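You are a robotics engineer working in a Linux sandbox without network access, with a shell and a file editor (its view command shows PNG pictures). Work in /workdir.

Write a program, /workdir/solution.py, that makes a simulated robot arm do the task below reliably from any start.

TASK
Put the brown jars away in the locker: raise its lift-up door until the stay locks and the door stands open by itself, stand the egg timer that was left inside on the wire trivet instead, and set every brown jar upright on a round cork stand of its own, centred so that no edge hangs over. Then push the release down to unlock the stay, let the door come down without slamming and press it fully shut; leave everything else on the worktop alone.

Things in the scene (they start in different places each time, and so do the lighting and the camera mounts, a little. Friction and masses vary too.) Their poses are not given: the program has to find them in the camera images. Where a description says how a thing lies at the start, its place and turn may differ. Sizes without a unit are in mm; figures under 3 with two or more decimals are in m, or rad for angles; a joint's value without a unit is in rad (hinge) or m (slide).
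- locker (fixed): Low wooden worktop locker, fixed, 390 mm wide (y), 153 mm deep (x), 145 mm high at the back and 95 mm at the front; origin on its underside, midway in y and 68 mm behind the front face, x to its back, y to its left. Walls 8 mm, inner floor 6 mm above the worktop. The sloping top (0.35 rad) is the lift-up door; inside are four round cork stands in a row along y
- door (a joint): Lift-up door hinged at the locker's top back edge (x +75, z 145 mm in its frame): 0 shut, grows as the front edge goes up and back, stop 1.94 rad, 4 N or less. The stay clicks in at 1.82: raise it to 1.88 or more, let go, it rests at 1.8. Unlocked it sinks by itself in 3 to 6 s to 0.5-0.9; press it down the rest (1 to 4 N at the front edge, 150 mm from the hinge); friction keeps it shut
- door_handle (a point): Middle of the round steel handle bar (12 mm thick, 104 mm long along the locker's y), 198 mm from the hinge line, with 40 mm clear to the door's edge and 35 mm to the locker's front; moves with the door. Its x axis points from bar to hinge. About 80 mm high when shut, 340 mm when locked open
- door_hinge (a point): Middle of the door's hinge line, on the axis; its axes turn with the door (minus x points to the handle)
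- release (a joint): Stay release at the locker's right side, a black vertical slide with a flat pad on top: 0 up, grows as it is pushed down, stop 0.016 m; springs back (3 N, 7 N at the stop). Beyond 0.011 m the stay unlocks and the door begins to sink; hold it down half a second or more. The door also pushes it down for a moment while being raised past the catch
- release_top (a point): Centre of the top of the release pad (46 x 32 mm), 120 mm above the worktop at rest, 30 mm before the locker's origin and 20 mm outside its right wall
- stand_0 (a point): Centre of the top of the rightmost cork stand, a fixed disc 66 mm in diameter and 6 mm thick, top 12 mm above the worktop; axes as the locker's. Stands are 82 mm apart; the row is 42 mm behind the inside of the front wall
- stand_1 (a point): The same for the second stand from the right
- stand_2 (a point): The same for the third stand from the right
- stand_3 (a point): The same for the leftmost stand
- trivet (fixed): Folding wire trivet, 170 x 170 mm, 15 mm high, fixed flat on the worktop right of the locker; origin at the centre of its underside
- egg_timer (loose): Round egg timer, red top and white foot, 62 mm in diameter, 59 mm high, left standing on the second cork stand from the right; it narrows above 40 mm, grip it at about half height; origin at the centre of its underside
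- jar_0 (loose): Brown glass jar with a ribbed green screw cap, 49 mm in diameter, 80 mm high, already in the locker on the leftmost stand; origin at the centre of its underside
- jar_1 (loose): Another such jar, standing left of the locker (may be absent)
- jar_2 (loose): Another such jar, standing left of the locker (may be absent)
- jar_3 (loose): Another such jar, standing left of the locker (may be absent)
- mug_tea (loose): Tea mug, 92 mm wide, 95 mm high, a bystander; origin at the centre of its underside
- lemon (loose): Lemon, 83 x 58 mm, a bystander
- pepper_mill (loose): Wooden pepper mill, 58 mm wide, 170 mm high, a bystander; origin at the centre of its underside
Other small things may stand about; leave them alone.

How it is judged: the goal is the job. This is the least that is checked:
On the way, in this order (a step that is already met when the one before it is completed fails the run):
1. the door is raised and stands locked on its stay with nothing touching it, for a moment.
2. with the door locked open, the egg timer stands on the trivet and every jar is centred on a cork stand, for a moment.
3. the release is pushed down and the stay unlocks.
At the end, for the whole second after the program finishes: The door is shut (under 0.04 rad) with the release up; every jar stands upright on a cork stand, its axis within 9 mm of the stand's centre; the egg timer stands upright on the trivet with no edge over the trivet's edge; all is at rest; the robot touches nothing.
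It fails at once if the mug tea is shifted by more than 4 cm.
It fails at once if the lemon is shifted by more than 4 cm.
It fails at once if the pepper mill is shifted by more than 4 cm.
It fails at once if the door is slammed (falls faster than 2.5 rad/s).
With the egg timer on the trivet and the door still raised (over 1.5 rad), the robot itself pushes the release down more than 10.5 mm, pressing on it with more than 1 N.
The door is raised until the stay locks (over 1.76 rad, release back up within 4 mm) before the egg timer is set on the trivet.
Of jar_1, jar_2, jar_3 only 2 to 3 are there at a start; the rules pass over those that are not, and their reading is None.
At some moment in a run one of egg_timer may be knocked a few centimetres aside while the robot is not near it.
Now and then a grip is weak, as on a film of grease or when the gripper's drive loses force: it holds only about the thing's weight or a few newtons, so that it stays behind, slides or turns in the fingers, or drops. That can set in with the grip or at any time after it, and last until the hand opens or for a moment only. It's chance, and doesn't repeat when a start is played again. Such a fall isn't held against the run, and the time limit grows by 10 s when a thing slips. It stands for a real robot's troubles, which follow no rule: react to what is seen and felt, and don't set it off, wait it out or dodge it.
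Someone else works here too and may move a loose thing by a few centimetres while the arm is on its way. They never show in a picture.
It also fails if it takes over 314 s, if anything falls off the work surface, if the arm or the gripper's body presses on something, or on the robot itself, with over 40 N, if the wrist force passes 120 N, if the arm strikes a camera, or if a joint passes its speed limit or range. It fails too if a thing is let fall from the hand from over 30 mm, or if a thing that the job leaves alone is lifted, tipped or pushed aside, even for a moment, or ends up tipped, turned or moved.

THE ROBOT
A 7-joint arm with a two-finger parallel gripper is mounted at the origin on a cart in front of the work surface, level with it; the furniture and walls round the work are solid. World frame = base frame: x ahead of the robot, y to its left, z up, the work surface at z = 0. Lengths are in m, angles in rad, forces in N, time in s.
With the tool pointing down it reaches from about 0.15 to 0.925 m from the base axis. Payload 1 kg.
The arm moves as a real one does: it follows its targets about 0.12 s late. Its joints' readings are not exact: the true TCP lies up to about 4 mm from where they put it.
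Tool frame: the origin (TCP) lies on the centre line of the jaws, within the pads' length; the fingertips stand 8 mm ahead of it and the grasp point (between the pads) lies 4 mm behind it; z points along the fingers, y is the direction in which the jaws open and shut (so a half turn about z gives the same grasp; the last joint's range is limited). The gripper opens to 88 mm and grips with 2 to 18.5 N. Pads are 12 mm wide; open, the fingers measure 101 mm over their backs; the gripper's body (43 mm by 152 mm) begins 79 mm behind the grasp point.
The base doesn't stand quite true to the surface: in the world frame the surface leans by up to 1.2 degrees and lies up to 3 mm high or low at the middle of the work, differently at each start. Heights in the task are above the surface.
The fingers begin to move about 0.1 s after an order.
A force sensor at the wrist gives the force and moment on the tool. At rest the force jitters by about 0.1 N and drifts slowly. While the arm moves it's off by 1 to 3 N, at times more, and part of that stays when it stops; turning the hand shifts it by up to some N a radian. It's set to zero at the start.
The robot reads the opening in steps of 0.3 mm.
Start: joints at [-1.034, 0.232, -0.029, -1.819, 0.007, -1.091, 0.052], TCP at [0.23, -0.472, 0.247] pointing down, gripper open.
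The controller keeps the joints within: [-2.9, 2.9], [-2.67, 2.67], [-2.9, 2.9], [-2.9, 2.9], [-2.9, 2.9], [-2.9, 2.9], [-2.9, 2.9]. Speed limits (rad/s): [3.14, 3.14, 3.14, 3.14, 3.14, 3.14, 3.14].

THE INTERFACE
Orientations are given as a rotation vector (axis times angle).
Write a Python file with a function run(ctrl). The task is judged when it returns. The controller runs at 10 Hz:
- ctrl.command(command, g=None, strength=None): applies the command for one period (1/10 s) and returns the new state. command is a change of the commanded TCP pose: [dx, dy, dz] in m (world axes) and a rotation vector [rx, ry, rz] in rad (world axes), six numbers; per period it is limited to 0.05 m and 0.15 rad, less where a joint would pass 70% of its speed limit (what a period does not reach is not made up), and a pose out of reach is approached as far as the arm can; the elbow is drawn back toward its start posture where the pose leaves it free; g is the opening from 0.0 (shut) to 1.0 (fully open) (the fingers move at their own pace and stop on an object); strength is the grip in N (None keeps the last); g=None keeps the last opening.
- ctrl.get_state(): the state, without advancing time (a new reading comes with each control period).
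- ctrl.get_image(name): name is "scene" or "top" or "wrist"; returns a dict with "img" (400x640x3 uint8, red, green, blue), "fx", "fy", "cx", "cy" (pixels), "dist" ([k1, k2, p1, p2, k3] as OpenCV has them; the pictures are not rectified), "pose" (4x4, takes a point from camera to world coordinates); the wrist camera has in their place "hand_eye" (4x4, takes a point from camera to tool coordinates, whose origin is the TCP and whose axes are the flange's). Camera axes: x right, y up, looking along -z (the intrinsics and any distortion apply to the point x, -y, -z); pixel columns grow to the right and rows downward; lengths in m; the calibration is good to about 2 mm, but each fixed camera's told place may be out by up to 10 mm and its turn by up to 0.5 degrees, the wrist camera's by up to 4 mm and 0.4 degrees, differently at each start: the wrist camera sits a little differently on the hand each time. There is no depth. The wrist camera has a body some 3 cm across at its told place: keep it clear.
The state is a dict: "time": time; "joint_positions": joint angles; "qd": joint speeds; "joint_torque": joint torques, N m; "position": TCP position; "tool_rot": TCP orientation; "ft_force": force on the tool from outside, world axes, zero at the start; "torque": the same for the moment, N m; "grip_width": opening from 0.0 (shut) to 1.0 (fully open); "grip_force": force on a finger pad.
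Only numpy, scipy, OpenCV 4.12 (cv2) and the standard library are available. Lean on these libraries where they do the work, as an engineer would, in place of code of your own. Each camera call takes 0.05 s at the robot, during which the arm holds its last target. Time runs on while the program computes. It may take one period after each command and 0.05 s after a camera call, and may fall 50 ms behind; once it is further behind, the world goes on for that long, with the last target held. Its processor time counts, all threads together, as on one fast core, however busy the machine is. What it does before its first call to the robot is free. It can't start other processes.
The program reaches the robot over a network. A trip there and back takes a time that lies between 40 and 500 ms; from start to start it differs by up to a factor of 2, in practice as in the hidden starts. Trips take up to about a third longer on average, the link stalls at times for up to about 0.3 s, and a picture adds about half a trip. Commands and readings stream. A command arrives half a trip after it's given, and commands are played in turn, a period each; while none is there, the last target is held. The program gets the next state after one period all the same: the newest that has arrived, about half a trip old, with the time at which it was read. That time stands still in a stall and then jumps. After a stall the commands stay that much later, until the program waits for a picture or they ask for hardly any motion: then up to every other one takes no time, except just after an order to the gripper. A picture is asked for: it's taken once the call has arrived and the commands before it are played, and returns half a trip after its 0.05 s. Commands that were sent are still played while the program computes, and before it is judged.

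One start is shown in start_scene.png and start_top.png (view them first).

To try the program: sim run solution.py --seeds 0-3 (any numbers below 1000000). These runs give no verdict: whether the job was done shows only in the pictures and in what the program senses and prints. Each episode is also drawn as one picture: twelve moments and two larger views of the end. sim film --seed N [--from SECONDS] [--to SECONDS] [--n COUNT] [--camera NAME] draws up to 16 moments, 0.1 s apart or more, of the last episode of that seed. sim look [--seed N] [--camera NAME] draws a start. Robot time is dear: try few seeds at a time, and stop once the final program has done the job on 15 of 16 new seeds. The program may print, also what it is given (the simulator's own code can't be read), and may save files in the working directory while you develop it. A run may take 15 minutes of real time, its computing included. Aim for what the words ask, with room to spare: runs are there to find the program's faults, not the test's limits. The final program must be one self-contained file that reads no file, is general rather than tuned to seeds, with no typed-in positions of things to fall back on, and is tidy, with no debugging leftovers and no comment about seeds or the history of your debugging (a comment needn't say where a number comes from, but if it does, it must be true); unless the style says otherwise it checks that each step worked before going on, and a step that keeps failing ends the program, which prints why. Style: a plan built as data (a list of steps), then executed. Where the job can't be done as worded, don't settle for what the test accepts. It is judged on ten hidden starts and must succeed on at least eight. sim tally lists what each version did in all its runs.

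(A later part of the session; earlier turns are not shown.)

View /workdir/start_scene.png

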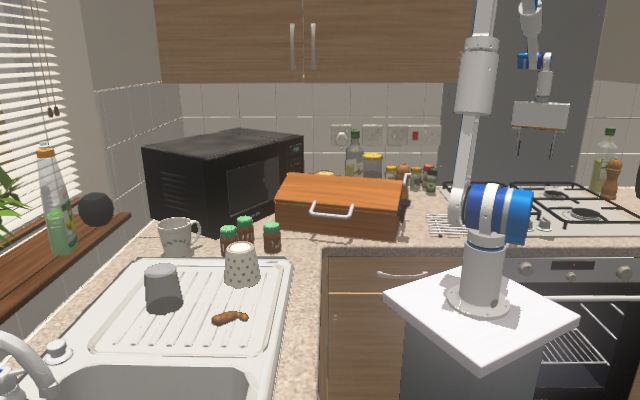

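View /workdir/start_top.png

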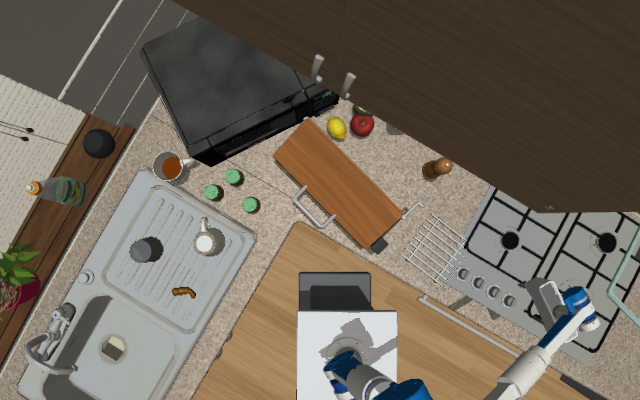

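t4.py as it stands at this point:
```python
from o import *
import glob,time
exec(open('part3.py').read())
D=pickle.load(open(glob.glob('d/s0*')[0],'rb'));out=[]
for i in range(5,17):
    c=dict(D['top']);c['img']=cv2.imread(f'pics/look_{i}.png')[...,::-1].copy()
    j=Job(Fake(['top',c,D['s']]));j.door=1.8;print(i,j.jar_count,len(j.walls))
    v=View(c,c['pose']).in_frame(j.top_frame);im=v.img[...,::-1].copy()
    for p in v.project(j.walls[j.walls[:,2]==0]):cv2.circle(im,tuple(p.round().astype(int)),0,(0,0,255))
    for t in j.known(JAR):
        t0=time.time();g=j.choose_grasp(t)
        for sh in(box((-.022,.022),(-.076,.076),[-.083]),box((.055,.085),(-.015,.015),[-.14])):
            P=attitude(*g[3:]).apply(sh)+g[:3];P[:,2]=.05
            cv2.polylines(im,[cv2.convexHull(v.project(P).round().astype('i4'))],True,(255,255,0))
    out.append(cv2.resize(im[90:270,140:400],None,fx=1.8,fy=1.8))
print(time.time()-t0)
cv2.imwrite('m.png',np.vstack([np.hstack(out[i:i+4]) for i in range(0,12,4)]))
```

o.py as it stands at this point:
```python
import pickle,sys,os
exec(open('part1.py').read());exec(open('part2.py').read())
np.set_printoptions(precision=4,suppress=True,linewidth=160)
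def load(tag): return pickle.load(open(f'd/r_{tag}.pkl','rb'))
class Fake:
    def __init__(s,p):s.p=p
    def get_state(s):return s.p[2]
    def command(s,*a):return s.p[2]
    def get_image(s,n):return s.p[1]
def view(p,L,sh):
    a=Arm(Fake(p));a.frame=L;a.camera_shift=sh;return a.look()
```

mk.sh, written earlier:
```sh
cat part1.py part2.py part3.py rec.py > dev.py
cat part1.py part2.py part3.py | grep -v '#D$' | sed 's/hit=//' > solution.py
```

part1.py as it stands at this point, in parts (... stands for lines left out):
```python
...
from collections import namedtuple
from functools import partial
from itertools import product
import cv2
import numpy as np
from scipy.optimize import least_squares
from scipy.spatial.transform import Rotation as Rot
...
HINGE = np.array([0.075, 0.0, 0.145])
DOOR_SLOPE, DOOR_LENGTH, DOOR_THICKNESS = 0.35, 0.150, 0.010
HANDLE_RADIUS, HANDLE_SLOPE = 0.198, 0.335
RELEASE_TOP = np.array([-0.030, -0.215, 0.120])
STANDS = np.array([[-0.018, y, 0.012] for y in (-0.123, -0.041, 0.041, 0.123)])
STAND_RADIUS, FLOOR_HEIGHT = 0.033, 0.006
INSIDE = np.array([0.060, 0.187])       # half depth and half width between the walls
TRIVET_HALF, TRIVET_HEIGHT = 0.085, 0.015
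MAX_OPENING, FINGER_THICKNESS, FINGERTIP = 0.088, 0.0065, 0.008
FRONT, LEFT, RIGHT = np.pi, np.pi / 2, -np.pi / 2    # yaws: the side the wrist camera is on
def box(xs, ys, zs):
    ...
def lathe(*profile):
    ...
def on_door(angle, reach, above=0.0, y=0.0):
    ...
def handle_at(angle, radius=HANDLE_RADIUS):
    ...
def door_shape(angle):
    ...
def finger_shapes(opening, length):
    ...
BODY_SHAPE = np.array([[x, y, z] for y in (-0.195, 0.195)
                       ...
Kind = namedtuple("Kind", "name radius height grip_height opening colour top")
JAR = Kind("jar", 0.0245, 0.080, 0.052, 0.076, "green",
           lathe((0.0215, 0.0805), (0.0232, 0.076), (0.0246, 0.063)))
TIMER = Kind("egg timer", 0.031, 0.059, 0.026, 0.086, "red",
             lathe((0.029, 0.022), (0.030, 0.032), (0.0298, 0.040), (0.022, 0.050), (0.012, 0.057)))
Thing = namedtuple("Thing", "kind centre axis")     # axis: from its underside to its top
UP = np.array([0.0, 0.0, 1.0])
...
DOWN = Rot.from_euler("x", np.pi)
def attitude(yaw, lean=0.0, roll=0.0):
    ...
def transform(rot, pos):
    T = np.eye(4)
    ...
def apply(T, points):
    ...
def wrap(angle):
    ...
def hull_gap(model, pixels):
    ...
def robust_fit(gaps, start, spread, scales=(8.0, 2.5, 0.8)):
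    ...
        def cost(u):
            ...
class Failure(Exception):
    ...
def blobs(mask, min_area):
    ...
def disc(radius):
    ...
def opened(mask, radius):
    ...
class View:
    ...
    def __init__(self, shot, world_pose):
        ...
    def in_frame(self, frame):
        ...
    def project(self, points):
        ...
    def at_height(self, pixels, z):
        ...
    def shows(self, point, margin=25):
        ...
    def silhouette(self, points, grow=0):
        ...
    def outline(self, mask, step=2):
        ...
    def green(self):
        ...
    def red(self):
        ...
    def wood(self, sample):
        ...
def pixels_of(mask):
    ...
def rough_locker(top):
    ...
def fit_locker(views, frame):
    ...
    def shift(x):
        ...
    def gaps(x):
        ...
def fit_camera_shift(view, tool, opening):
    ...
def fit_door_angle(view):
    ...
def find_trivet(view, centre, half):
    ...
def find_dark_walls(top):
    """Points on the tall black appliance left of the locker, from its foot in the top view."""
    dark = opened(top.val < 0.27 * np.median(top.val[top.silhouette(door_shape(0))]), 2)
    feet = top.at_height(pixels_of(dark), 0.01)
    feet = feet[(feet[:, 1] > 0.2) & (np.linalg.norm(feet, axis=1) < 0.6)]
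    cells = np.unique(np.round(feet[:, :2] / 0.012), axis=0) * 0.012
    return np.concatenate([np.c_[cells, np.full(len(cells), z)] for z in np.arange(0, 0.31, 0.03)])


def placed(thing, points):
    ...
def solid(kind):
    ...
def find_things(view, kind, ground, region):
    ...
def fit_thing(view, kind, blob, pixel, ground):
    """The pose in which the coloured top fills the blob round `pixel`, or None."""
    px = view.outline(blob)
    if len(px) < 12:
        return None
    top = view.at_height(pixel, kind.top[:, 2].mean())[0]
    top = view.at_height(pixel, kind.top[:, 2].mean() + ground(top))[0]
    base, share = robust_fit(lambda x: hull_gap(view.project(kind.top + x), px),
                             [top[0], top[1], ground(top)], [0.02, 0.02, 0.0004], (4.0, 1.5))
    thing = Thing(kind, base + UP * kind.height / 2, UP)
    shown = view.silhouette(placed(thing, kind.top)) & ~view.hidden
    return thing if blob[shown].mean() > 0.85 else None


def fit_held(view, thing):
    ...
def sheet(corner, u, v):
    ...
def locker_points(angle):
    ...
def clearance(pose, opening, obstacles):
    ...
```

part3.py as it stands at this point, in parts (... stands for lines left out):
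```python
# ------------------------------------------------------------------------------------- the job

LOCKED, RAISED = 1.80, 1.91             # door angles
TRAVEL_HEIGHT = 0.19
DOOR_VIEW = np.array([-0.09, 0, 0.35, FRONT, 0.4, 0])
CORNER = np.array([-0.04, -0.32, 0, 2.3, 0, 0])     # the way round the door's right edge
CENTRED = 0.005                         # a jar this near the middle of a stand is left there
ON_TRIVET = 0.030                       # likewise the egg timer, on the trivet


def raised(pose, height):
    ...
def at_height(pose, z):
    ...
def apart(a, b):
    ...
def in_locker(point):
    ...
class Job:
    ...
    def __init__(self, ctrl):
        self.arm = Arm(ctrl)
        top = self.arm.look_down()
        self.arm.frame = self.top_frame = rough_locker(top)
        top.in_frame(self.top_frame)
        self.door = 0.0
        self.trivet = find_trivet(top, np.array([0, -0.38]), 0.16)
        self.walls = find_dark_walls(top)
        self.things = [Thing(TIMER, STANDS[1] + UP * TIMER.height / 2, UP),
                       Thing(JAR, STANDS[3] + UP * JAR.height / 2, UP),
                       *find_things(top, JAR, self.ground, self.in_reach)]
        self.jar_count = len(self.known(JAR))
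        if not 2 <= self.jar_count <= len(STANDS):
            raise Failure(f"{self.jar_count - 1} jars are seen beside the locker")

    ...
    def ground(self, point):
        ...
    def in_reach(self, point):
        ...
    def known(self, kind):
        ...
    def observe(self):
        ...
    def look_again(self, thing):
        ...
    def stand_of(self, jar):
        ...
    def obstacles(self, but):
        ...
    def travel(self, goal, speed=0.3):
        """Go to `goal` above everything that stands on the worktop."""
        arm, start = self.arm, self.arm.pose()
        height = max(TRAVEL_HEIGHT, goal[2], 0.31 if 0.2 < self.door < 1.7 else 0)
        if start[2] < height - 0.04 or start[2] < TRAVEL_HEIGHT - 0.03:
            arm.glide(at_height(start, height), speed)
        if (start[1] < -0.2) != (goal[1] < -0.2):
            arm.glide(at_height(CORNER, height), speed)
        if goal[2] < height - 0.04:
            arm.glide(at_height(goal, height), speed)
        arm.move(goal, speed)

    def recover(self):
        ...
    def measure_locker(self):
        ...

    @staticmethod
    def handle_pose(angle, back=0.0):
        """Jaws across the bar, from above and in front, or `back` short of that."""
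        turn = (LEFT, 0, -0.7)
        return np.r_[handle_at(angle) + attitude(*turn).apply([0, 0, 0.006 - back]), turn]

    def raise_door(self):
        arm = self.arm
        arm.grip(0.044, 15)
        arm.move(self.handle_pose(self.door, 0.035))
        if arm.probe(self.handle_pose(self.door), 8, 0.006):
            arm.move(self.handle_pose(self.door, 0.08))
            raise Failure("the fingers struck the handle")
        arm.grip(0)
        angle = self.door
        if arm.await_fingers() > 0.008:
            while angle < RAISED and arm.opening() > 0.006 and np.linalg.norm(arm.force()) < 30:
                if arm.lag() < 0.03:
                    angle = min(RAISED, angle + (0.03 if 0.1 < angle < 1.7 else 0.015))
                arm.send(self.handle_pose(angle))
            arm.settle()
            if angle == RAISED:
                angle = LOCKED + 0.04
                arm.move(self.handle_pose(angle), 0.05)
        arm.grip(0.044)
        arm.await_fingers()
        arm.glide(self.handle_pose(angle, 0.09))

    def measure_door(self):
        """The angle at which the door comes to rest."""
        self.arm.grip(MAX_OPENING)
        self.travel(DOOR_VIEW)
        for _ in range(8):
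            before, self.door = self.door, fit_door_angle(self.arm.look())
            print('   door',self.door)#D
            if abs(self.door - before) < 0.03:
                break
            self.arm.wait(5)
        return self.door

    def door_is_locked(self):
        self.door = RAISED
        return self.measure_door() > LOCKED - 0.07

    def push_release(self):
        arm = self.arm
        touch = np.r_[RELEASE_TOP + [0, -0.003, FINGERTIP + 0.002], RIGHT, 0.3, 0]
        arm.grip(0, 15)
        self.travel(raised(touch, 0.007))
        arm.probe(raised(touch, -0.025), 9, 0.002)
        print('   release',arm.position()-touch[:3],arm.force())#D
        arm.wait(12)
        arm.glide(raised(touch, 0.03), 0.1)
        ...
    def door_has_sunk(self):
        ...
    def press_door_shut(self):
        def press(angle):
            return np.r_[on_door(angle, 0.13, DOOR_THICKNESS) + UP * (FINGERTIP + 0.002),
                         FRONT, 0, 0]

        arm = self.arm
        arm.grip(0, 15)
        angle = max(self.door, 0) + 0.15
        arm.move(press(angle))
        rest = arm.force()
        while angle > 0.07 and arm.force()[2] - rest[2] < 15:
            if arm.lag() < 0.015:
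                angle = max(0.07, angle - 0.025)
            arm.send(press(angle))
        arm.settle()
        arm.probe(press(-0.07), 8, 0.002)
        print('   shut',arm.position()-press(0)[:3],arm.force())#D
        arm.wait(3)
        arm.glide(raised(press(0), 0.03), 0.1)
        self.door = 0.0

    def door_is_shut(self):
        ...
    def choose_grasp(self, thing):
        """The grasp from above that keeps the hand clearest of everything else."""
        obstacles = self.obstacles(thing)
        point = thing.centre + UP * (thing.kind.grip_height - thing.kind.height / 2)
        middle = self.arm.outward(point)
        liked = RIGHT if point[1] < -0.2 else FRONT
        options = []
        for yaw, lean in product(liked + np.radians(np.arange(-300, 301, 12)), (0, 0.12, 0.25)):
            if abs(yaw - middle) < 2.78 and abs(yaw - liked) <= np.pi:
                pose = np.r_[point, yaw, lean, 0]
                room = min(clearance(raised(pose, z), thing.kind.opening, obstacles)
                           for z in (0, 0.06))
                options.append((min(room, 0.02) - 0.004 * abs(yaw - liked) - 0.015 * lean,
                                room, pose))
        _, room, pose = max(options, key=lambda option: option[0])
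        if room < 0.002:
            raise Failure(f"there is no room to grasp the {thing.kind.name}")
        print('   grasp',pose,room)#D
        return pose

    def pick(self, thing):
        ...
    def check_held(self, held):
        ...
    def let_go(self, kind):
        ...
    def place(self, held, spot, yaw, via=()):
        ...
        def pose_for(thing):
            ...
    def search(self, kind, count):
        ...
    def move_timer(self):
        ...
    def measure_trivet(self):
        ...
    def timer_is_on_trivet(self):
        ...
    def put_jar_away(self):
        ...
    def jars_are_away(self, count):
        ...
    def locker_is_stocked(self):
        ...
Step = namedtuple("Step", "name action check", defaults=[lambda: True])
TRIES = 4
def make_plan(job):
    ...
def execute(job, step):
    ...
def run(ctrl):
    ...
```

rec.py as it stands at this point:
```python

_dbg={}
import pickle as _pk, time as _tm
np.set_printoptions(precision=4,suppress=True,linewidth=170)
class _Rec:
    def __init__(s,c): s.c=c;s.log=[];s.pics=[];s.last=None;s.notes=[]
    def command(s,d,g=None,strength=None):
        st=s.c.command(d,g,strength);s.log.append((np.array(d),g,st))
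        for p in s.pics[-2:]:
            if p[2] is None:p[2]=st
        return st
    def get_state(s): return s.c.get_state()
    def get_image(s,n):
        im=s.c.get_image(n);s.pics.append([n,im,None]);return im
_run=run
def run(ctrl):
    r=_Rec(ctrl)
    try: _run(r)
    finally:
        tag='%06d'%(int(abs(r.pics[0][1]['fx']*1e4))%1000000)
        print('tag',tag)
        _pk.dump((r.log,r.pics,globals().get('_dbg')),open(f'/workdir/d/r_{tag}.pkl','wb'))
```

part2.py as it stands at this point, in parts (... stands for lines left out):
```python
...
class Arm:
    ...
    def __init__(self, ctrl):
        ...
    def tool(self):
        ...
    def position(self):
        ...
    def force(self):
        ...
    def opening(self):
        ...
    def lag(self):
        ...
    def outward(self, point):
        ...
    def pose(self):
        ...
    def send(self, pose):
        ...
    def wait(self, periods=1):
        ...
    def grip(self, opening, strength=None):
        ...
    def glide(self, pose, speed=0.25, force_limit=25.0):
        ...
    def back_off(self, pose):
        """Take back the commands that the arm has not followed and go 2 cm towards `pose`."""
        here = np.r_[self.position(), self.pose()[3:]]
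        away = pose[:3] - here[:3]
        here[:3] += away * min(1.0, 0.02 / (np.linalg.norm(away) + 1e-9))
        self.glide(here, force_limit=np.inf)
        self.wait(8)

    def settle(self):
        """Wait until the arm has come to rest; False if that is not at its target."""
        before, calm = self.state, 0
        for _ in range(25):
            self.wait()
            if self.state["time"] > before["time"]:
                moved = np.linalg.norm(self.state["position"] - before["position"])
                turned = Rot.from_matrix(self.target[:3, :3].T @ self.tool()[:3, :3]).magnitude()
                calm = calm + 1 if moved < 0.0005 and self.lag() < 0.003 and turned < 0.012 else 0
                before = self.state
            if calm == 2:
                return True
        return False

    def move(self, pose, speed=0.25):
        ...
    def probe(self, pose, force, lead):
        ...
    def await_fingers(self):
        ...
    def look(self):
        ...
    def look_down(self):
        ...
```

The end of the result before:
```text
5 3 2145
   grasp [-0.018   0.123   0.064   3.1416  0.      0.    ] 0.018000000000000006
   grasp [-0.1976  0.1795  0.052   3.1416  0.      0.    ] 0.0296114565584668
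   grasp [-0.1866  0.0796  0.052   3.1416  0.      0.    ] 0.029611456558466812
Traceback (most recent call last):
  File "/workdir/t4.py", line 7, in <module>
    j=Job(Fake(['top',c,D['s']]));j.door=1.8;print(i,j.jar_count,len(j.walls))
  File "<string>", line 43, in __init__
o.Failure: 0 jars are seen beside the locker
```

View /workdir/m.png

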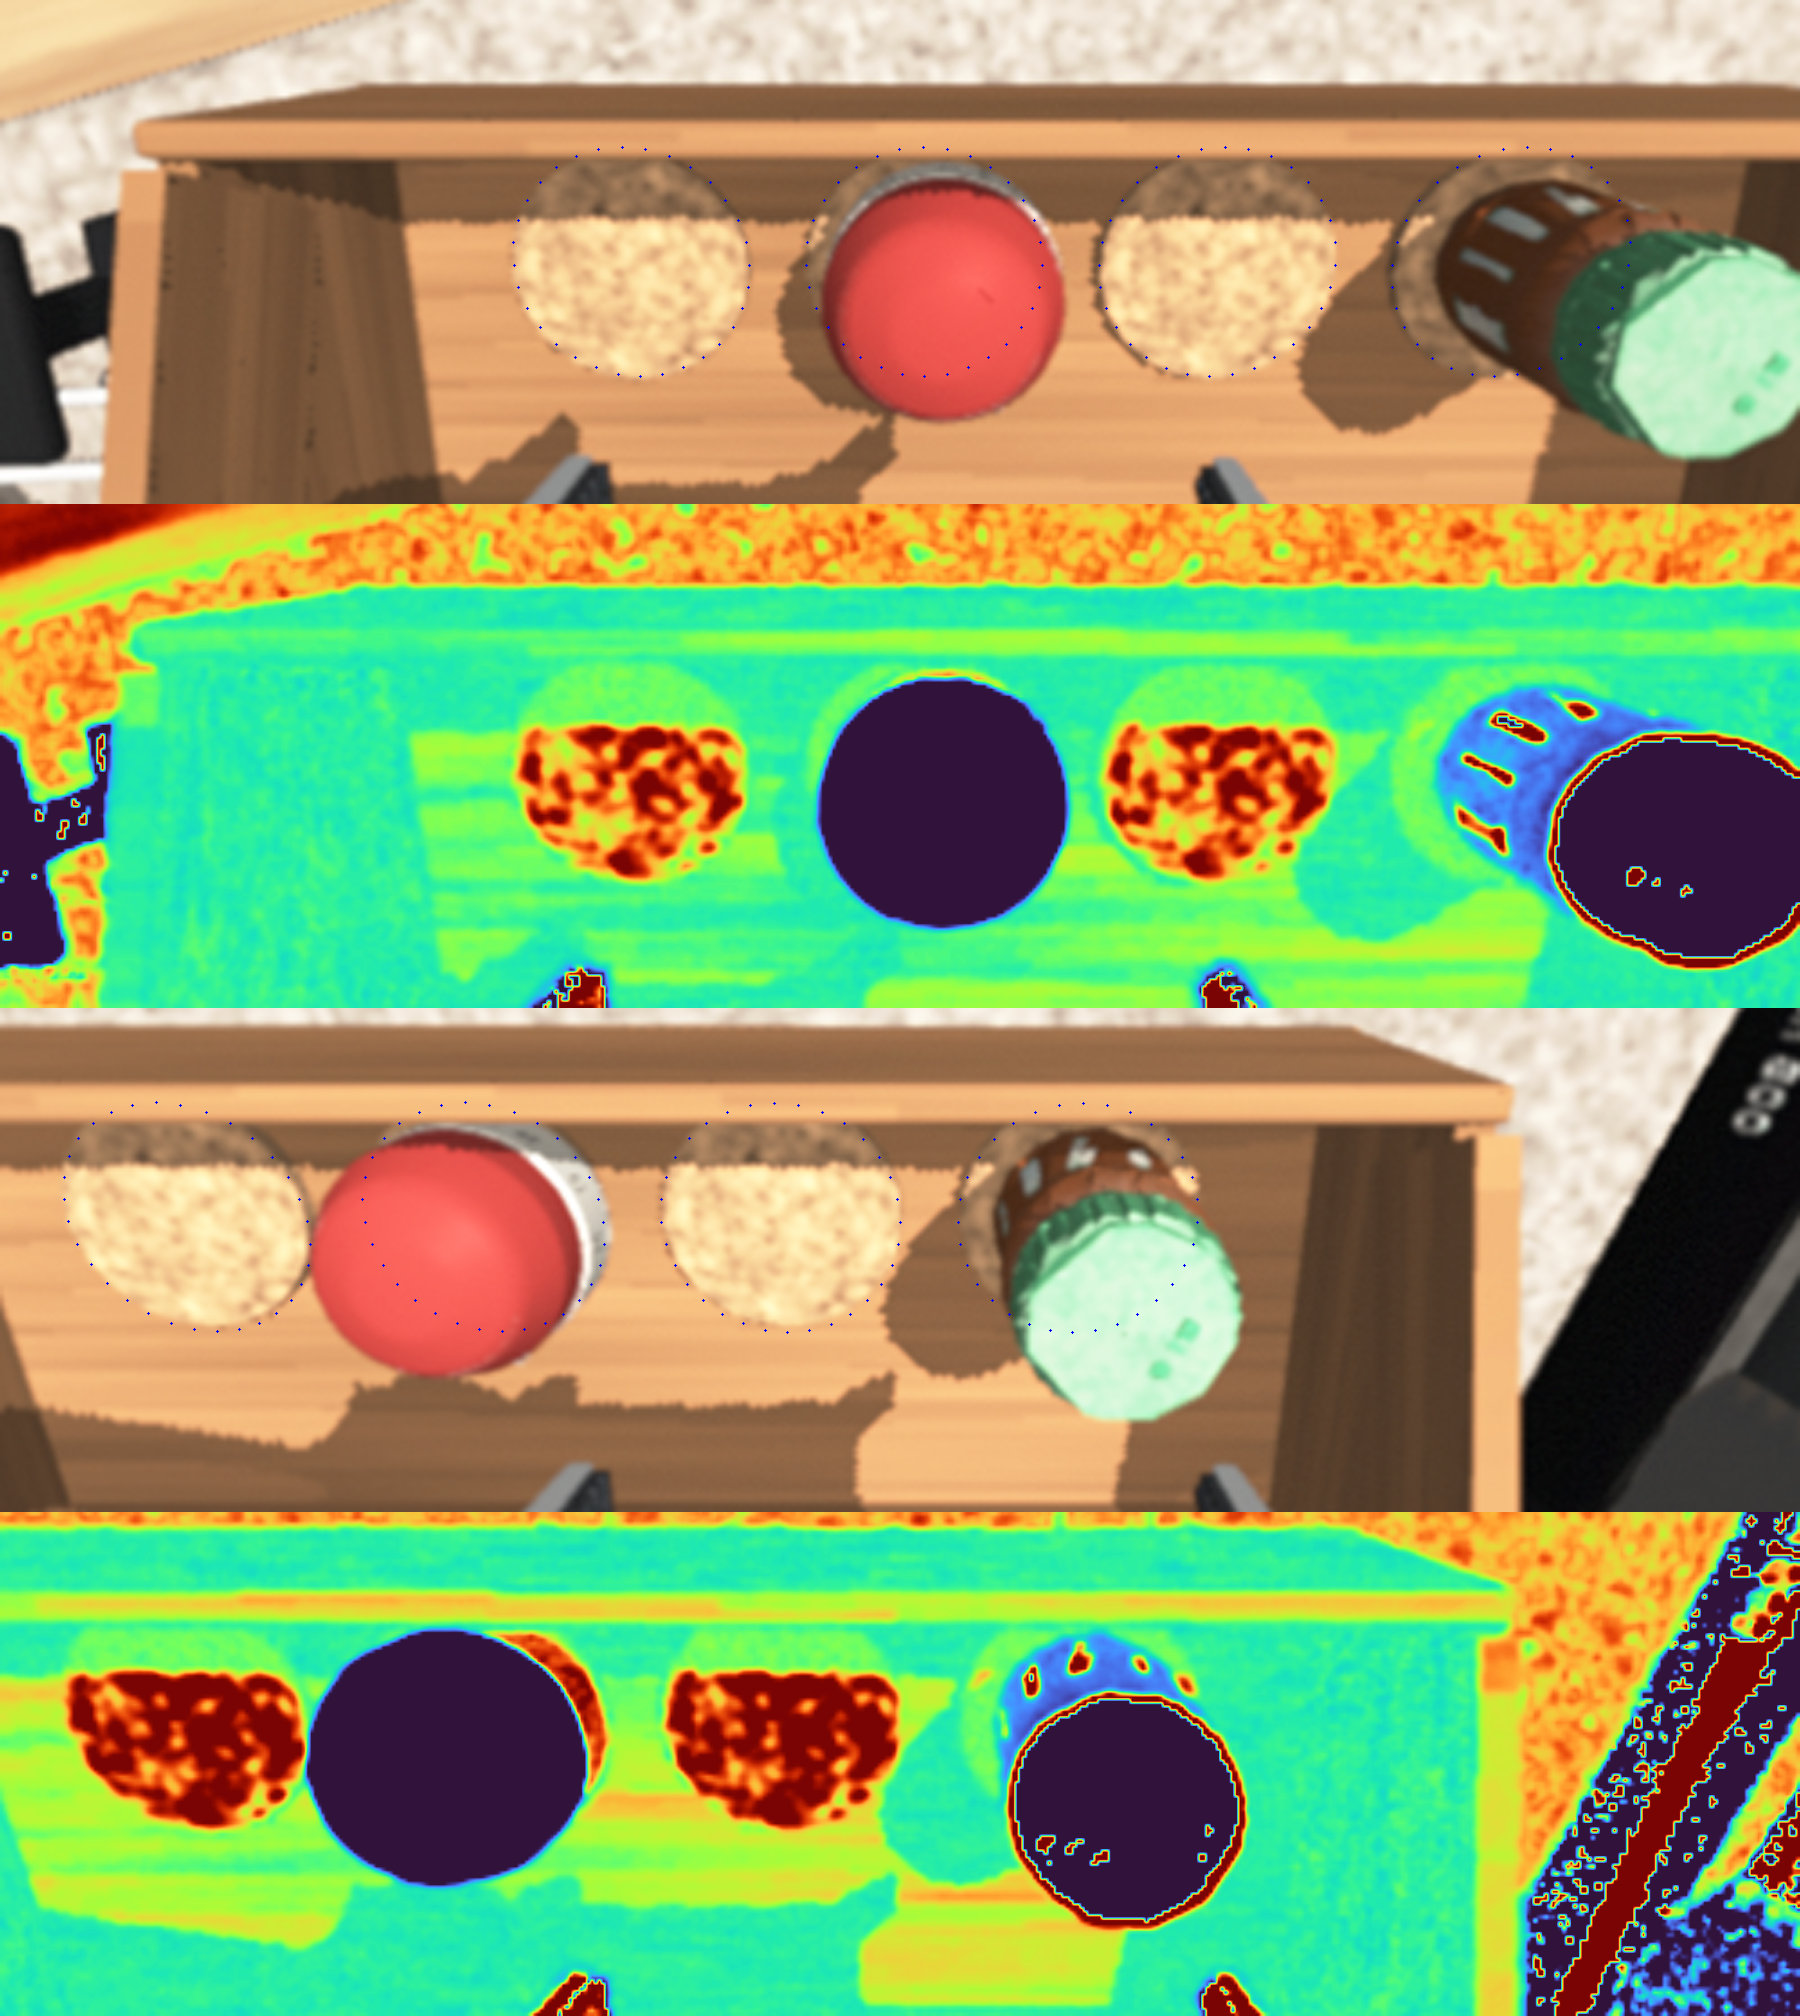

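```bash
cd /workdir; sed -i 's/shown = view.silhouette(placed(thing, kind.top)) & ~view.hidden/shown = view.silhouette(placed(thing, kind.top), -1) \& ~view.hidden/' part1.py; python t4.py | grep -v "0.123"
```

View /workdir/m.png

```text
5 4 2145
   grasp [-0.19    0.2759  0.052   3.7699  0.      0.    ] 0.02311786333814965
   grasp [-0.1976  0.1795  0.052   3.1416  0.      0.    ] 0.025865422492881058
   grasp [-0.1866  0.0796  0.052   3.1416  0.      0.    ] 0.029611456558466812
6 4 2750
   grasp [-0.1603  0.247   0.052   3.9794  0.25    0.    ] 0.027436382544143274
   grasp [-0.2696  0.2915  0.052   3.5605  0.12    0.    ] 0.019710059916172213
   grasp [-0.1992  0.1796  0.052   3.351   0.      0.    ] 0.021275642271003724
7 3 2288
   grasp [-0.1648  0.1261  0.052   3.1416  0.      0.    ] 0.08435070444695167
   grasp [-0.2774  0.2348  0.052   3.1416  0.      0.    ] 0.020261392677075718
8 4 3069
   grasp [-0.1729  0.2169  0.052   3.1416  0.      0.    ] 0.007060310397277364
   grasp [-0.1391  0.1463  0.052   2.7227  0.      0.    ] 0.027475324080519895
   grasp [-0.2134  0.0844  0.052   3.1416  0.      0.    ] 0.043753532820511684
9 3 2310
   grasp [-0.1493  0.2259  0.052   3.1416  0.      0.    ] 0.02180171995964071
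   grasp [-0.1942  0.1158  0.052   3.1416  0.      0.    ] 0.04954488540013442
10 4 2310
   grasp [-0.1611  0.2599  0.052   3.9794  0.12    0.    ] 0.025343464315468283
   grasp [-0.1838  0.156   0.052   3.7699  0.      0.    ] 0.021840195746981195
   grasp [-0.193   0.0788  0.052   3.7699  0.      0.    ] 0.021840195746981185
11 3 2442
   grasp [-0.1743  0.2503  0.052   3.9794  0.25    0.    ] 0.028214504676865024
   grasp [-0.18    0.0559  0.052   3.1416  0.      0.    ] 0.0980737919373631
12 3 2442
   grasp [-0.1386  0.267   0.052   3.7699  0.25    0.    ] 0.022391201581211436
   grasp [-0.2212  0.2745  0.052   3.1416  0.      0.    ] 0.024682221409277727
13 4 2464
   grasp [-0.2062  0.289   0.052   3.5605  0.12    0.    ] 0.021144020626733807
   grasp [-0.1274  0.141   0.052   3.1416  0.      0.    ] 0.05140436863180814
   grasp [-0.2162  0.1792  0.052   3.1416  0.      0.    ] 0.03935456528708912
14 4 1870
   grasp [-0.1387  0.1758  0.052   3.1416  0.      0.    ] 0.019513031221633788
   grasp [-0.2251  0.1833  0.052   2.9322  0.      0.    ] 0.022390973451774713
   grasp [-0.187   0.1121  0.052   3.1416  0.      0.    ] 0.015073848278848511
15 4 2728
   grasp [-0.2389  0.2448  0.052   3.5605  0.12    0.    ] 0.020710508048814864
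   grasp [-0.165   0.1645  0.052   3.1416  0.      0.    ] 0.025850969898997118
   grasp [-0.22    0.1007  0.052   3.1416  0.      0.    ] 0.025850969898997118
16 4 2266
   grasp [-0.179   0.2466  0.052   3.7699  0.25    0.    ] 0.01922250262418566
   grasp [-0.1889  0.1613  0.052   3.5605  0.      0.    ] 0.02105492208278472
   grasp [-0.1853  0.0542  0.052   3.1416  0.      0.    ] 0.0366824774953476
```

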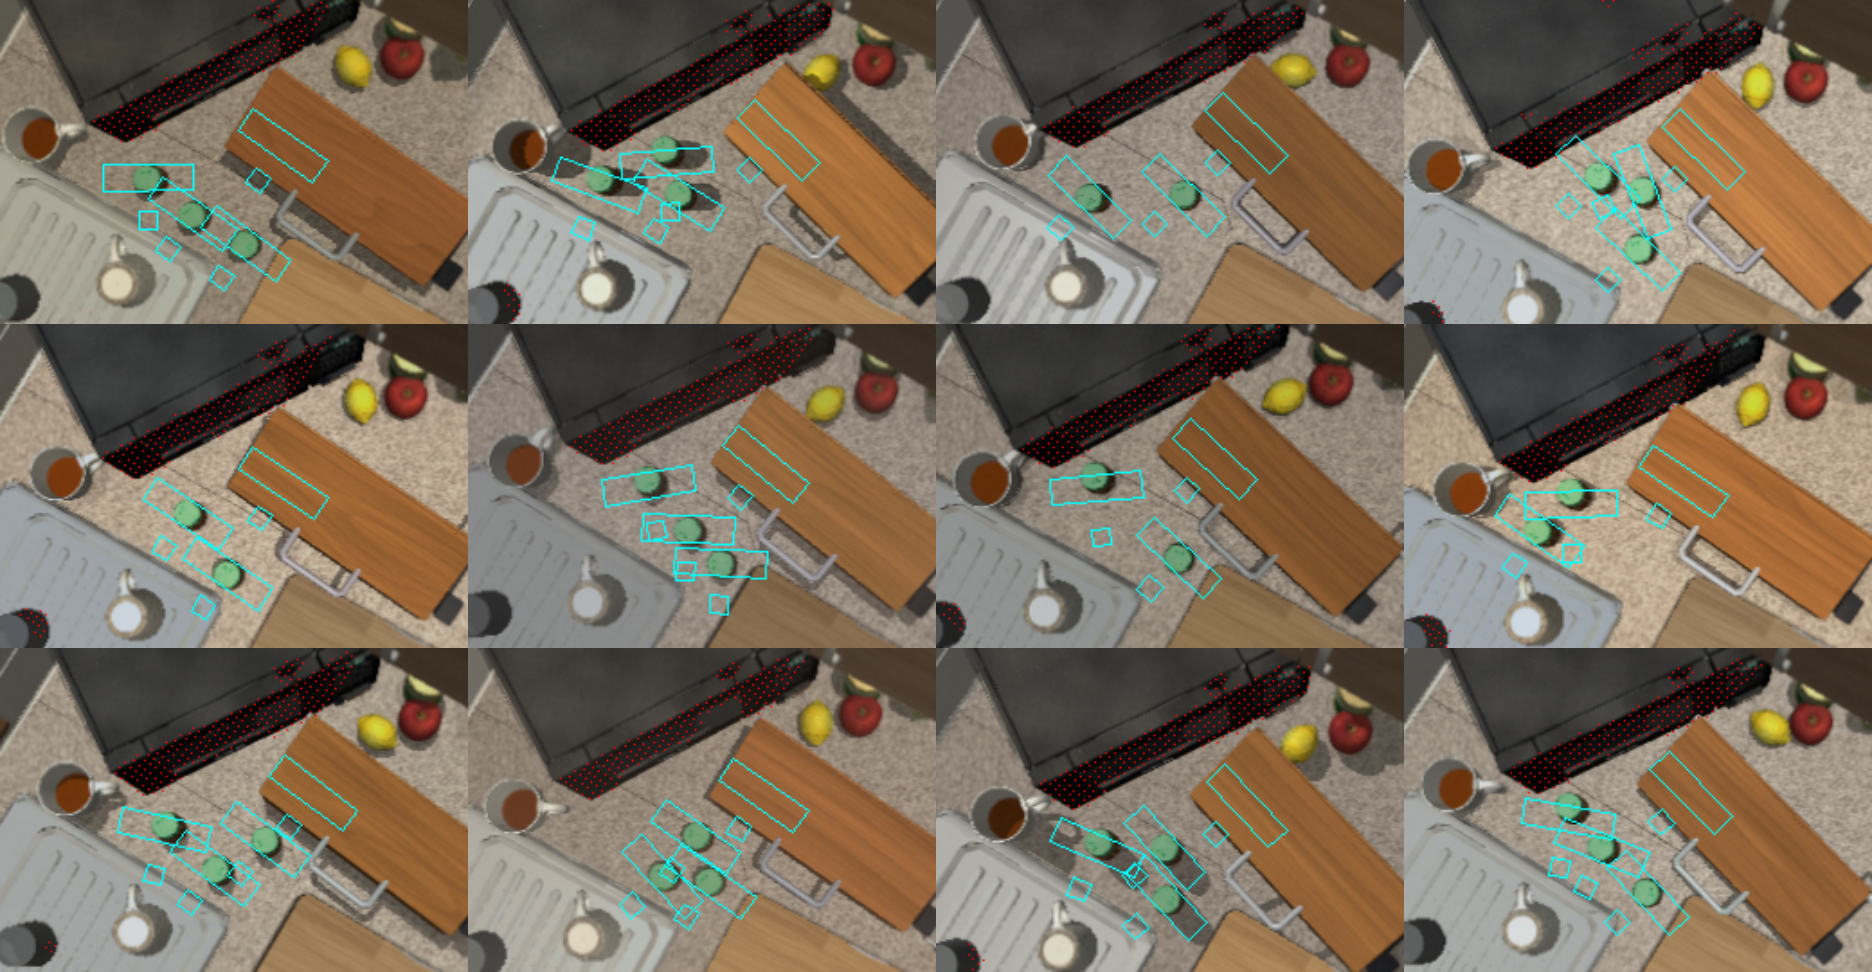

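```bash
cd /workdir; python - <<'E'
s=open('part1.py').read()
s=s.replace("feet = top.at_height(pixels_of(dark), 0.01)","feet = top.at_height(pixels_of(cv2.dilate(dark.astype(np.uint8), disc(2))), 0.01)")
open('part1.py','w').write(s)
s=open('part3.py').read()
s=s.replace("0.004 * abs(yaw - liked) - 0.015 * lean","0.002 * abs(yaw - liked) - 0.015 * lean").replace("0.17","TRAVEL_HEIGHT")
open('part3.py','w').write(s)
E
sh mk.sh; time sim run dev.py --seeds 4
```

```text
seed 4: ran (44.9 s, 0.36 s of it while the program computed)
  peaks (forces smoothed over 0.04 s; joint_speed as a share of its limit): {'wrist_N': 41.63, 'joint_speed': 0.66}
  printed:
      3.3 s  done: measure the trivet
       shift [-0.0002  0.0009 -0.0008] L [0.5407 0.0467 0.0001] [-0.0063  0.0035 -0.8079] trivet [ 0.104 -0.333  0.015]
     14.2 s  done: measure the locker
     34.8 s  not done: raise the door until it locks: the arm does not reach its pose
     37.7 s  not done: raise the door until it locks: the hand ran into something
     40.6 s  not done: raise the door until it locks: the hand ran into something
     43.5 s  not done: raise the door until it locks: the hand ran into something
    Stopped: could not raise the door until it locks in 4 tries: the hand ran into something
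    tag 544538
seed 4 drawn, picture: /workdir/pics/film_5_4.png
1 run

real	1m7.288s
user	0m0.047s
sys	0m0.000s
```

```bash
cd /workdir; sed -i "s/r.pics\[0\]\[1\]\['fx'\]\*1e4/r.pics[0][1]['pose'][0,3]*1e7/" rec.py; python -c "
from o import *
log,pics,dbg=load('544538');L=dbg['L']
for d,g,s in log[::3]:
    if s['time']>14:
        p=apply(np.linalg.inv(L),s['position']);h=p-attitude(LEFT,0,-.7).apply([0,0,.006])-HINGE
        print(round(s['time'],1),g,'a %.3f r %.4f'%(np.arctan2(h[2],-h[0])+.335,np.hypot(h[0],h[2])),s['ft_force']@L[:3,:3],round(s['grip_width']*88,1),round(s['grip_force'],1))
"; sim film --seed 4 --from 17 --to 40 --n 12
```

```text
14.4 None a 0.452 r 0.2639 [0.476  0.9632 0.5208] 82.8 0.0
14.7 None a 0.398 r 0.2516 [-0.1899  1.1857 -0.1163] 44.6 0.0
15.0 None a 0.239 r 0.2235 [ 0.6437  0.7649 -0.1717] 43.9 0.0
15.3 None a 0.157 r 0.2124 [0.6631 1.0001 0.0343] 43.9 0.0
15.6 None a 0.155 r 0.2123 [0.3071 0.7019 0.397 ] 43.9 0.0
15.9 None a 0.135 r 0.2101 [0.5201 0.7467 0.2319] 43.9 0.0
16.2 None a 0.110 r 0.2073 [0.1949 0.6411 0.1995] 43.9 0.0
16.5 None a 0.084 r 0.2046 [0.3894 0.6155 0.4735] 43.9 0.0
16.8 None a 0.057 r 0.2021 [0.2254 0.6735 0.7329] 43.9 0.0
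17.1 None a 0.029 r 0.1997 [0.0706 0.2854 0.4734] 43.9 0.0
17.4 None a 0.004 r 0.1977 [0.4373 0.6846 0.4274] 43.9 0.0
17.7 None a 0.001 r 0.1974 [0.3278 0.9719 0.5704] 22.3 0.0
18.0 None a 0.004 r 0.1953 [4.1404 1.5732 5.0993] 11.6 15.0
18.3 None a 0.018 r 0.1953 [7.4725 3.0069 1.4836] 11.6 15.0
18.6 None a 0.063 r 0.1951 [6.8926 3.9845 1.2976] 11.6 15.0
18.9 None a 0.116 r 0.1949 [7.6142 3.8823 0.2047] 11.3 15.0
19.2 None a 0.206 r 0.1945 [8.9479 4.1725 0.0162] 11.3 15.0
19.5 None a 0.298 r 0.1939 [10.1938  5.1302 -0.5835] 11.3 15.3
19.8 None a 0.391 r 0.1934 [11.2079  5.9572 -2.1081] 11.0 15.5
20.1 None a 0.484 r 0.1929 [18.2268  7.2019 -4.4856] 11.0 15.9
20.4 None a 0.576 r 0.1924 [21.0977  8.916  -7.2848] 10.6 16.0
20.7 None a 0.663 r 0.1925 [21.4557  9.084  -8.9775] 11.0 16.2
21.0 None a 0.753 r 0.1927 [ 21.5713  10.2627 -11.6878] 11.0 16.3
21.3 None a 0.839 r 0.1932 [ 20.7194  11.1922 -13.0433] 11.0 16.1
21.6 None a 0.923 r 0.1937 [ 18.6189  10.3975 -14.3828] 11.3 15.2
21.9 None a 1.005 r 0.1942 [ 16.0397   9.729  -14.5346] 11.3 15.0
22.2 None a 1.087 r 0.1948 [ 11.9387   8.649  -13.6411] 11.3 15.1
22.5 None a 1.170 r 0.1953 [ 6.5429  5.5744 -9.8292] 11.6 15.0
22.8 None a 1.265 r 0.1960 [ 4.2041  4.156  -8.9107] 11.6 15.0
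23.1 None a 1.363 r 0.1968 [ 2.9943  4.1919 -8.8734] 11.6 15.0
23.4 None a 1.456 r 0.1976 [  3.1824   6.0959 -10.2598] 11.6 15.0
23.7 None a 1.543 r 0.1982 [-2.1242  4.2545 -7.8871] 11.6 15.0
24.0 None a 1.639 r 0.1989 [-3.7088  3.9599 -5.3092] 11.6 15.0
24.3 None a 1.732 r 0.1996 [-0.9122  6.2804 -4.7258] 11.6 15.0
24.6 None a 1.783 r 0.1999 [-1.5323  7.5767 -5.2142] 11.6 15.0
24.9 None a 1.828 r 0.2002 [-1.4363  7.2932 -4.7627] 11.6 15.0
25.2 None a 1.872 r 0.2004 [-2.2546  7.4791 -3.5014] 11.6 15.0
25.5 None a 1.911 r 0.2007 [-1.8302  6.9053 -3.808 ] 11.6 15.0
25.8 None a 1.916 r 0.2007 [-2.0992  6.4671 -2.411 ] 11.6 15.0
26.1 None a 1.919 r 0.2006 [-2.3904  5.8894 -1.3516] 11.6 15.0
26.4 None a 1.921 r 0.2007 [-2.1334  5.6324 -1.6775] 11.6 15.0
26.7 None a 1.921 r 0.2007 [-2.2211  5.2997 -2.5763] 11.6 15.0
27.0 None a 1.921 r 0.2007 [-2.1489  5.4677 -2.7506] 11.6 15.0
27.3 None a 1.922 r 0.2007 [-2.1729  5.2217 -2.6315] 11.6 15.0
27.6 None a 1.922 r 0.2007 [-2.169   5.394  -2.6745] 11.6 15.0
27.9 None a 1.922 r 0.2007 [-2.2969  5.4825 -2.6306] 11.6 15.0
28.2 None a 1.916 r 0.2007 [-1.1063  6.7878 -3.5087] 11.6 15.0
28.5 None a 1.881 r 0.2007 [ 0.2167  7.2441 -4.3598] 11.6 15.0
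28.8 None a 1.861 r 0.2006 [ 0.8334  7.7388 -4.8534] 11.6 15.0
29.1 None a 1.858 r 0.2006 [ 0.9154  6.8664 -4.3304] 11.6 15.0
29.4 None a 1.858 r 0.2006 [ 0.8381  6.7237 -4.4281] 11.6 15.0
29.7 None a 1.858 r 0.2006 [ 0.8359  6.7946 -4.2996] 11.6 15.0
30.0 None a 1.858 r 0.2006 [ 0.7226  6.7859 -4.3102] 11.6 15.0
30.3 None a 1.858 r 0.2006 [ 0.7231  6.7836 -4.3169] 11.6 15.0
30.6 None a 1.858 r 0.2006 [ 0.6848  6.6618 -4.4144] 11.6 15.0
30.9 None a 1.858 r 0.2006 [ 0.7797  6.6412 -4.547 ] 11.6 15.0
31.2 None a 1.858 r 0.2006 [ 0.8204  6.878  -4.2486] 11.6 15.0
31.5 None a 1.851 r 0.2006 [ 0.7353  7.819  -1.7876] 11.6 15.0
31.8 None a 1.846 r 0.2006 [ 0.8289  7.8627 -1.1229] 11.6 15.0
32.1 None a 1.845 r 0.2006 [ 0.7665  7.2799 -1.1272] 11.6 15.0
32.4 None a 1.844 r 0.2006 [ 0.7942  6.9299 -0.9491] 11.6 15.0
32.7 None a 1.844 r 0.2006 [ 0.8714  7.2307 -1.094 ] 11.6 15.0
33.0 None a 1.844 r 0.2006 [ 0.7364  7.0768 -1.034 ] 11.6 15.0
33.3 None a 1.844 r 0.2006 [ 1.0152  7.1306 -0.9523] 11.6 15.0
33.6 None a 1.844 r 0.2006 [ 0.711   7.1404 -0.9756] 11.6 15.0
33.9 None a 1.844 r 0.2006 [ 0.8827  7.1853 -1.0771] 11.6 15.0
34.2 None a 1.844 r 0.2006 [ 0.9336  7.0166 -0.8733] 11.6 15.0
34.5 None a 1.844 r 0.2006 [ 0.7402  7.0766 -1.0087] 11.6 15.0
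34.8 None a 1.844 r 0.2006 [ 0.7582  7.0329 -1.2261] 11.6 15.0
35.1 None a 1.842 r 0.1974 [0.4704 0.8701 0.3667] 33.3 0.0
35.4 None a 1.778 r 0.1866 [ 2.0394 -3.7069 13.7508] 43.9 5.2
35.7 None a 1.738 r 0.1834 [ 5.5276 -9.8925 38.4685] 53.5 14.6
36.0 None a 1.772 r 0.1870 [ 3.0271 -0.2517  3.9893] 44.2 1.9
36.3 None a 1.813 r 0.1941 [0.2606 0.9291 0.3805] 43.9 0.0
36.6 None a 1.818 r 0.1946 [0.1897 0.6865 0.3557] 43.9 0.0
36.9 None a 1.819 r 0.1947 [0.2915 0.9657 0.2442] 43.9 0.0
37.2 None a 1.819 r 0.1947 [0.2414 0.7358 0.3828] 43.9 0.0
37.5 None a 1.819 r 0.1947 [0.4588 0.7937 0.12  ] 43.9 0.0
37.8 0.5 a 1.819 r 0.1947 [0.477  0.8512 0.2039] 43.9 0.0
38.1 None a 1.817 r 0.1941 [0.3731 0.4291 0.8134] 43.9 0.0
38.4 None a 1.767 r 0.1868 [ 4.4578 -6.5771 26.7689] 44.2 10.1
38.7 None a 1.720 r 0.1817 [  4.7555 -10.4889  39.3004] 61.9 14.8
39.0 None a 1.775 r 0.1876 [ 1.3332  1.1283 -0.0727] 44.2 0.4
39.3 None a 1.813 r 0.1941 [0.2463 0.8355 0.1881] 43.9 0.0
39.6 None a 1.817 r 0.1946 [0.4277 0.9436 0.1949] 43.9 0.0
39.9 None a 1.819 r 0.1947 [0.2934 0.7545 0.2885] 43.9 0.0
40.2 None a 1.820 r 0.1947 [0.2988 0.6076 0.364 ] 43.9 0.0
40.5 None a 1.819 r 0.1946 [0.3204 0.7016 0.2247] 43.9 0.0
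40.8 None a 1.819 r 0.1947 [0.4359 0.7173 0.309 ] 43.9 0.0
41.1 None a 1.797 r 0.1903 [ 0.0889  0.6191 -0.1486] 43.9 0.0
41.4 None a 1.754 r 0.1861 [  6.5944 -10.1385  39.9903] 45.9 15.1
41.7 None a 1.746 r 0.1855 [ 5.2699 -8.0245 31.4557] 48.9 12.4
42.0 None a 1.794 r 0.1905 [0.0995 0.7114 0.5898] 43.9 0.0
42.3 None a 1.814 r 0.1943 [0.3369 0.8094 0.4374] 43.9 0.0
42.6 None a 1.818 r 0.1946 [0.3695 0.7265 0.3677] 43.9 0.0
42.9 None a 1.820 r 0.1947 [0.4147 0.853  0.2937] 43.9 0.0
43.2 None a 1.820 r 0.1947 [0.3836 0.5516 0.1941] 43.9 0.0
43.5 None a 1.819 r 0.1947 [0.2671 0.8337 0.2524] 43.9 0.0
picture: /workdir/pics/part_0_4.png
```

```bash
cd /workdir; python - <<'E'
s=open('part3.py').read()
a=s.index("    def raise_door(self):");b=s.index("    def measure_door(self):")
s=s[:a]+'''    def raise_door(self):
        arm = self.arm
        if self.door_disturbed and self.door_is_locked():
            return
        arm.grip(0.044, 15)
        arm.glide(self.handle_pose(self.door, 0.12))
        arm.move(self.handle_pose(self.door, 0.03))
        self.door_disturbed = True
        try:
            if arm.probe(self.handle_pose(self.door), 8, 0.006):
                raise Failure("the fingers struck the handle")
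            arm.grip(0)
            if arm.await_fingers() < 0.008:
                raise Failure("the fingers missed the handle")
            self.swing_door((RAISED, LOCKED + 0.04))
        finally:
            arm.grip(0.044)
            arm.await_fingers()
            arm.withdraw(0.09)

    def swing_door(self, goals):
        """Lead the gripped handle round the hinge to each angle in turn. The path gives way to
        forces across it, so that the arm does not fight the hinge."""
        arm, angle, give = self.arm, self.door, np.zeros(3)
        for goal in goals:
            while angle != goal:
                force = arm.force()
                if arm.opening() < 0.006:
                    raise Failure("the handle slipped from the fingers")
                if np.linalg.norm(force) > 35:
                    raise Failure("the door does not give")
                radial = (handle_at(angle) - HINGE) / HANDLE_RADIUS
                across = radial * (force @ radial) + [0, force[1], 0]
                give += 1.6e-5 * (across - across.clip(-2, 2))
                rate = (0.025 if 0.1 < angle < 1.7 else 0.012) * (arm.lag() < 0.035)
                angle = goal if abs(goal - angle) < rate else angle + np.copysign(rate, goal - angle)
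                arm.send(self.handle_pose(angle) + np.r_[give, 0, 0, 0])
                _dbg.setdefault('df',[]).append(np.linalg.norm(force))#D
            arm.settle(0.008)
        print('   give',give,max(_dbg['df']),arm.force())#D

'''+s[b:]
s=s.replace("        self.door = 0.0\n        self.trivet","        self.door, self.door_disturbed = 0.0, False\n        self.trivet")
s=s.replace("        arm.settle()\n        arm.probe(press","        arm.settle(0.006)\n        arm.probe(press")
open('part3.py','w').write(s)
s=open('part2.py').read()
s=s.replace("def settle(self):","def settle(self, tolerance=0.003):").replace("calm = calm + 1 if moved < 0.0005 and self.lag() < 0.003 and turned < 0.012 else 0","there = self.lag() < tolerance and turned < 4 * tolerance\n                calm = calm + 1 if there and moved < 0.0005 else 0")
s=s.replace('''    def settle(''','''    def withdraw(self, distance):
        """Draw the hand back along the fingers."""
        pose = self.pose()
        pose[:3] -= attitude(*pose[3:]).apply([0, 0, distance])
        self.glide(pose, 0.15)

    def settle(''')
open('part2.py','w').write(s)
E
sh mk.sh; time sim run dev.py --seeds 4
```

```text
seed 4: ran (186.35 s, 0.46 s of it while the program computed)
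  peaks (forces smoothed over 0.04 s; joint_speed as a share of its limit): {'wrist_N': 26.77, 'joint_speed': 0.66}
  printed:
      3.2 s  done: measure the trivet
       shift [-0.0002  0.0009 -0.0008] L [0.5406 0.0467 0.0001] [-0.0061  0.004  -0.8081] trivet [ 0.104 -0.333  0.015]
     14.0 s  done: measure the locker
       give [ 0.0057  0.0017 -0.0017] 15.638946459680866 [0.3708 5.6133 2.1458]
       door 1.84
       door 1.84
     35.4 s  done: raise the door until it locks
       grasp [-0.018  -0.041   0.038   3.1416  0.      0.    ] 0.026467817058593343
       obs 37.7 [('j', [-129.1, 150.7, 40.5]), ('j', [-14.4, 126.8, 52.1]), ('e', [-17.0, -43.1, 41.6])]
       grasp [-0.017  -0.0431  0.0381  3.1416  0.      0.    ] 0.02549255852982152
       obs 39.6 [('j', [-14.5, 125.7, 52.2]), ('e', [-16.9, -43.2, 42.7])]
       width 0.06019092147072174 [0.0025 1.543  1.0154] 17.994600698785916
       held [ 2.005  -0.4146 -5.5151] 0.06019092147072174 [ 0.0797  1.2838 -1.2553] 17.973376629670383
       held [ 2.0147 -0.3671 -5.5842] 0.06019092147072174 [-0.291   0.8712 -0.9307] 17.973309859612527
       placed True [ 0.3154 -0.422   7.7252] [-8.6937  0.8839 26.0509]
       obs 58.2 [('e', [105.5, -330.9, 45.0])]
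     58.2 s  done: stand the egg timer on the trivet
       grasp [-0.2108  0.0868  0.052   3.1416  0.      0.    ] 0.05145186437155734
       obs 66.0 [('j', [-201.8, 83.1, 40.1]), ('j', [-163.8, 215.9, 40.1]), ('j', [-129.3, 146.7, 39.9])]
       grasp [-0.2018  0.0831  0.0521  3.1416  0.      0.    ] 0.04246166339123385
       obs 68.0 [('j', [-201.5, 83.7, 40.5]), ('j', [-163.9, 216.7, 40.5])]
       width 0.0462239673172946 [0.2139 1.4346 1.0486] 17.89870256233371
       held [ 0.2654 -0.1843  0.2426] 0.0462239673172946 [ 0.0282  1.2724 -0.7733] 17.897301650191366
       held [ 0.3143 -0.1106  0.0563] 0.0462239673172946 [ 0.0465  1.3964 -0.7971] 17.89694261524346
       placed True [ 0.7026 -0.0544  0.7854] [-1.0848  0.2939  5.3453]
       obs 83.8 [('j', [-128.7, 150.9, 40.6]), ('j', [-18.3, -124.0, 51.8]), ('j', [-14.2, 127.0, 52.2]), ('e', [105.1, -338.9, 44.6])]
     83.8 s  not done: have 2 jars on stands: the check afterwards failed
       grasp [-0.0142  0.127   0.0642  3.1416  0.      0.    ] 0.013957480050379268
       obs 85.9 [('j', [-132.4, 148.7, 39.8]), ('j', [-21.8, -125.5, 52.0]), ('j', [-16.4, 124.3, 51.6])]
       grasp [-0.0164  0.1243  0.0636  3.5605  0.      0.    ] 0.017565819650300702
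       obs 88.6 [('j', [-165.7, 217.7, 40.5]), ('j', [-131.7, 149.0, 40.5]), ('j', [-16.1, 124.8, 51.8])]
       width 0.04655651384475715 [-0.103   1.82    0.7324] 17.999907267966364
       held [-0.2508 -0.2015  0.7374] 0.04655651384475715 [-0.2869  1.1065 -0.9005] 18.000297305430877
       held [-0.2624 -0.1629  0.7933] 0.04655651384475715 [ 0.0681  1.4703 -0.8018] 18.00025653633611
       placed True [ 0.787   0.0526 -0.6629] [-1.3375 -0.2312  6.1194]
       obs 102.0 [('j', [-131.0, 149.2, 40.2]), ('j', [-20.9, -126.1, 52.2]), ('j', [-17.3, 124.0, 51.7])]
    102.0 s  done: have 2 jars on stands
       grasp [-0.131   0.1492  0.0522  2.7227  0.      0.    ] 0.027217058359159566
       obs 103.7 [('j', [-165.8, 216.2, 39.8]), ('j', [-131.0, 146.3, 39.9]), ('j', [-19.2, 121.8, 51.7])]
       grasp [-0.131   0.1463  0.0519  2.7227  0.      0.    ] 0.02803443223697505
       obs 105.5 [('j', [-165.0, 216.0, 40.4]), ('j', [-130.3, 146.0, 40.1])]
       width 0.0455588742623695 [0.3176 1.3168 0.5549] 17.913089347580353
       held [-0.1785 -0.205   1.0283] 0.0455588742623695 [ 0.2023  1.1524 -1.036 ] 17.930805084770327
       held [-0.073  -0.1868  0.8603] 0.0455588742623695 [-0.0545  1.2966 -0.6983] 17.93063591921282
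       placed True [ 0.6227 -0.1784 -0.1276] [-1.8243 -0.2588  7.1532]
       obs 120.4 [('j', [-19.3, -124.7, 52.1]), ('j', [-18.0, -41.6, 51.8]), ('j', [-16.3, 125.8, 51.9]), ('e', [105.1, -339.4, 44.8])]
    120.4 s  done: have 3 jars on stands
       grasp [-0.165   0.216   0.0524  3.9794  0.12    0.    ] 0.025344602892809685
       obs 123.1 [('j', [-165.2, 216.4, 40.1]), ('j', [-18.8, 121.9, 52.0])]
       grasp [-0.1652  0.2164  0.0521  3.9794  0.12    0.    ] 0.024940733349138752
       obs 125.1 [('j', [-164.7, 217.1, 40.6]), ('j', [-19.1, 122.6, 52.5])]
       width 0.04589142078983204 [-0.3643  1.3243  0.823 ] 17.851216978563116
       held [ 1.6161 -0.0619 -1.912 ] 0.04589142078983204 [-0.437   0.8888 -0.8981] 17.83952592407104
       held [ 1.3309 -0.2523 -1.278 ] 0.04589142078983204 [ 0.1036  1.2784 -0.6784] 17.839495250868822
       placed True [ 0.8343 -0.0771  2.0033] [-1.4383 -0.2736  5.1313]
       obs 139.9 [('j', [-20.1, -125.5, 52.2]), ('j', [-19.1, -42.4, 52.0]), ('j', [-16.4, 41.4, 51.7]), ('j', [-16.9, 125.1, 51.8])]
    139.9 s  done: have 4 jars on stands
       obs 141.0 [('j', [-19.9, -125.2, 52.0]), ('j', [-18.8, -42.0, 51.8]), ('j', [-16.9, 41.8, 51.9]), ('j', [-17.1, 125.1, 51.9])]
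    141.0 s  done: see that every jar is still centred
       obs 148.5 [('e', [105.3, -330.9, 45.0])]
    148.5 s  done: see that the egg timer is still on the trivet
       release [ 0.0006 -0.0002 -0.0123] [-5.3792 -4.3976 17.9869]
       door 0.7999999999999999
       door 0.7999999999999999
    166.0 s  done: push the release
       shut [-0.0004  0.0001  0.003 ] [-5.2475 -0.2817 11.0309]
       door 0.019999999999999997
    177.3 s  done: press the door shut
       obs 185.0 [('e', [105.1, -331.0, 45.0])]
    185.0 s  done: leave the egg timer on the trivet
    tag 653339
seed 4 drawn, picture: /workdir/pics/film_6_4.png
1 run

real	5m3.310s
user	0m0.045s
sys	0m0.007s
```

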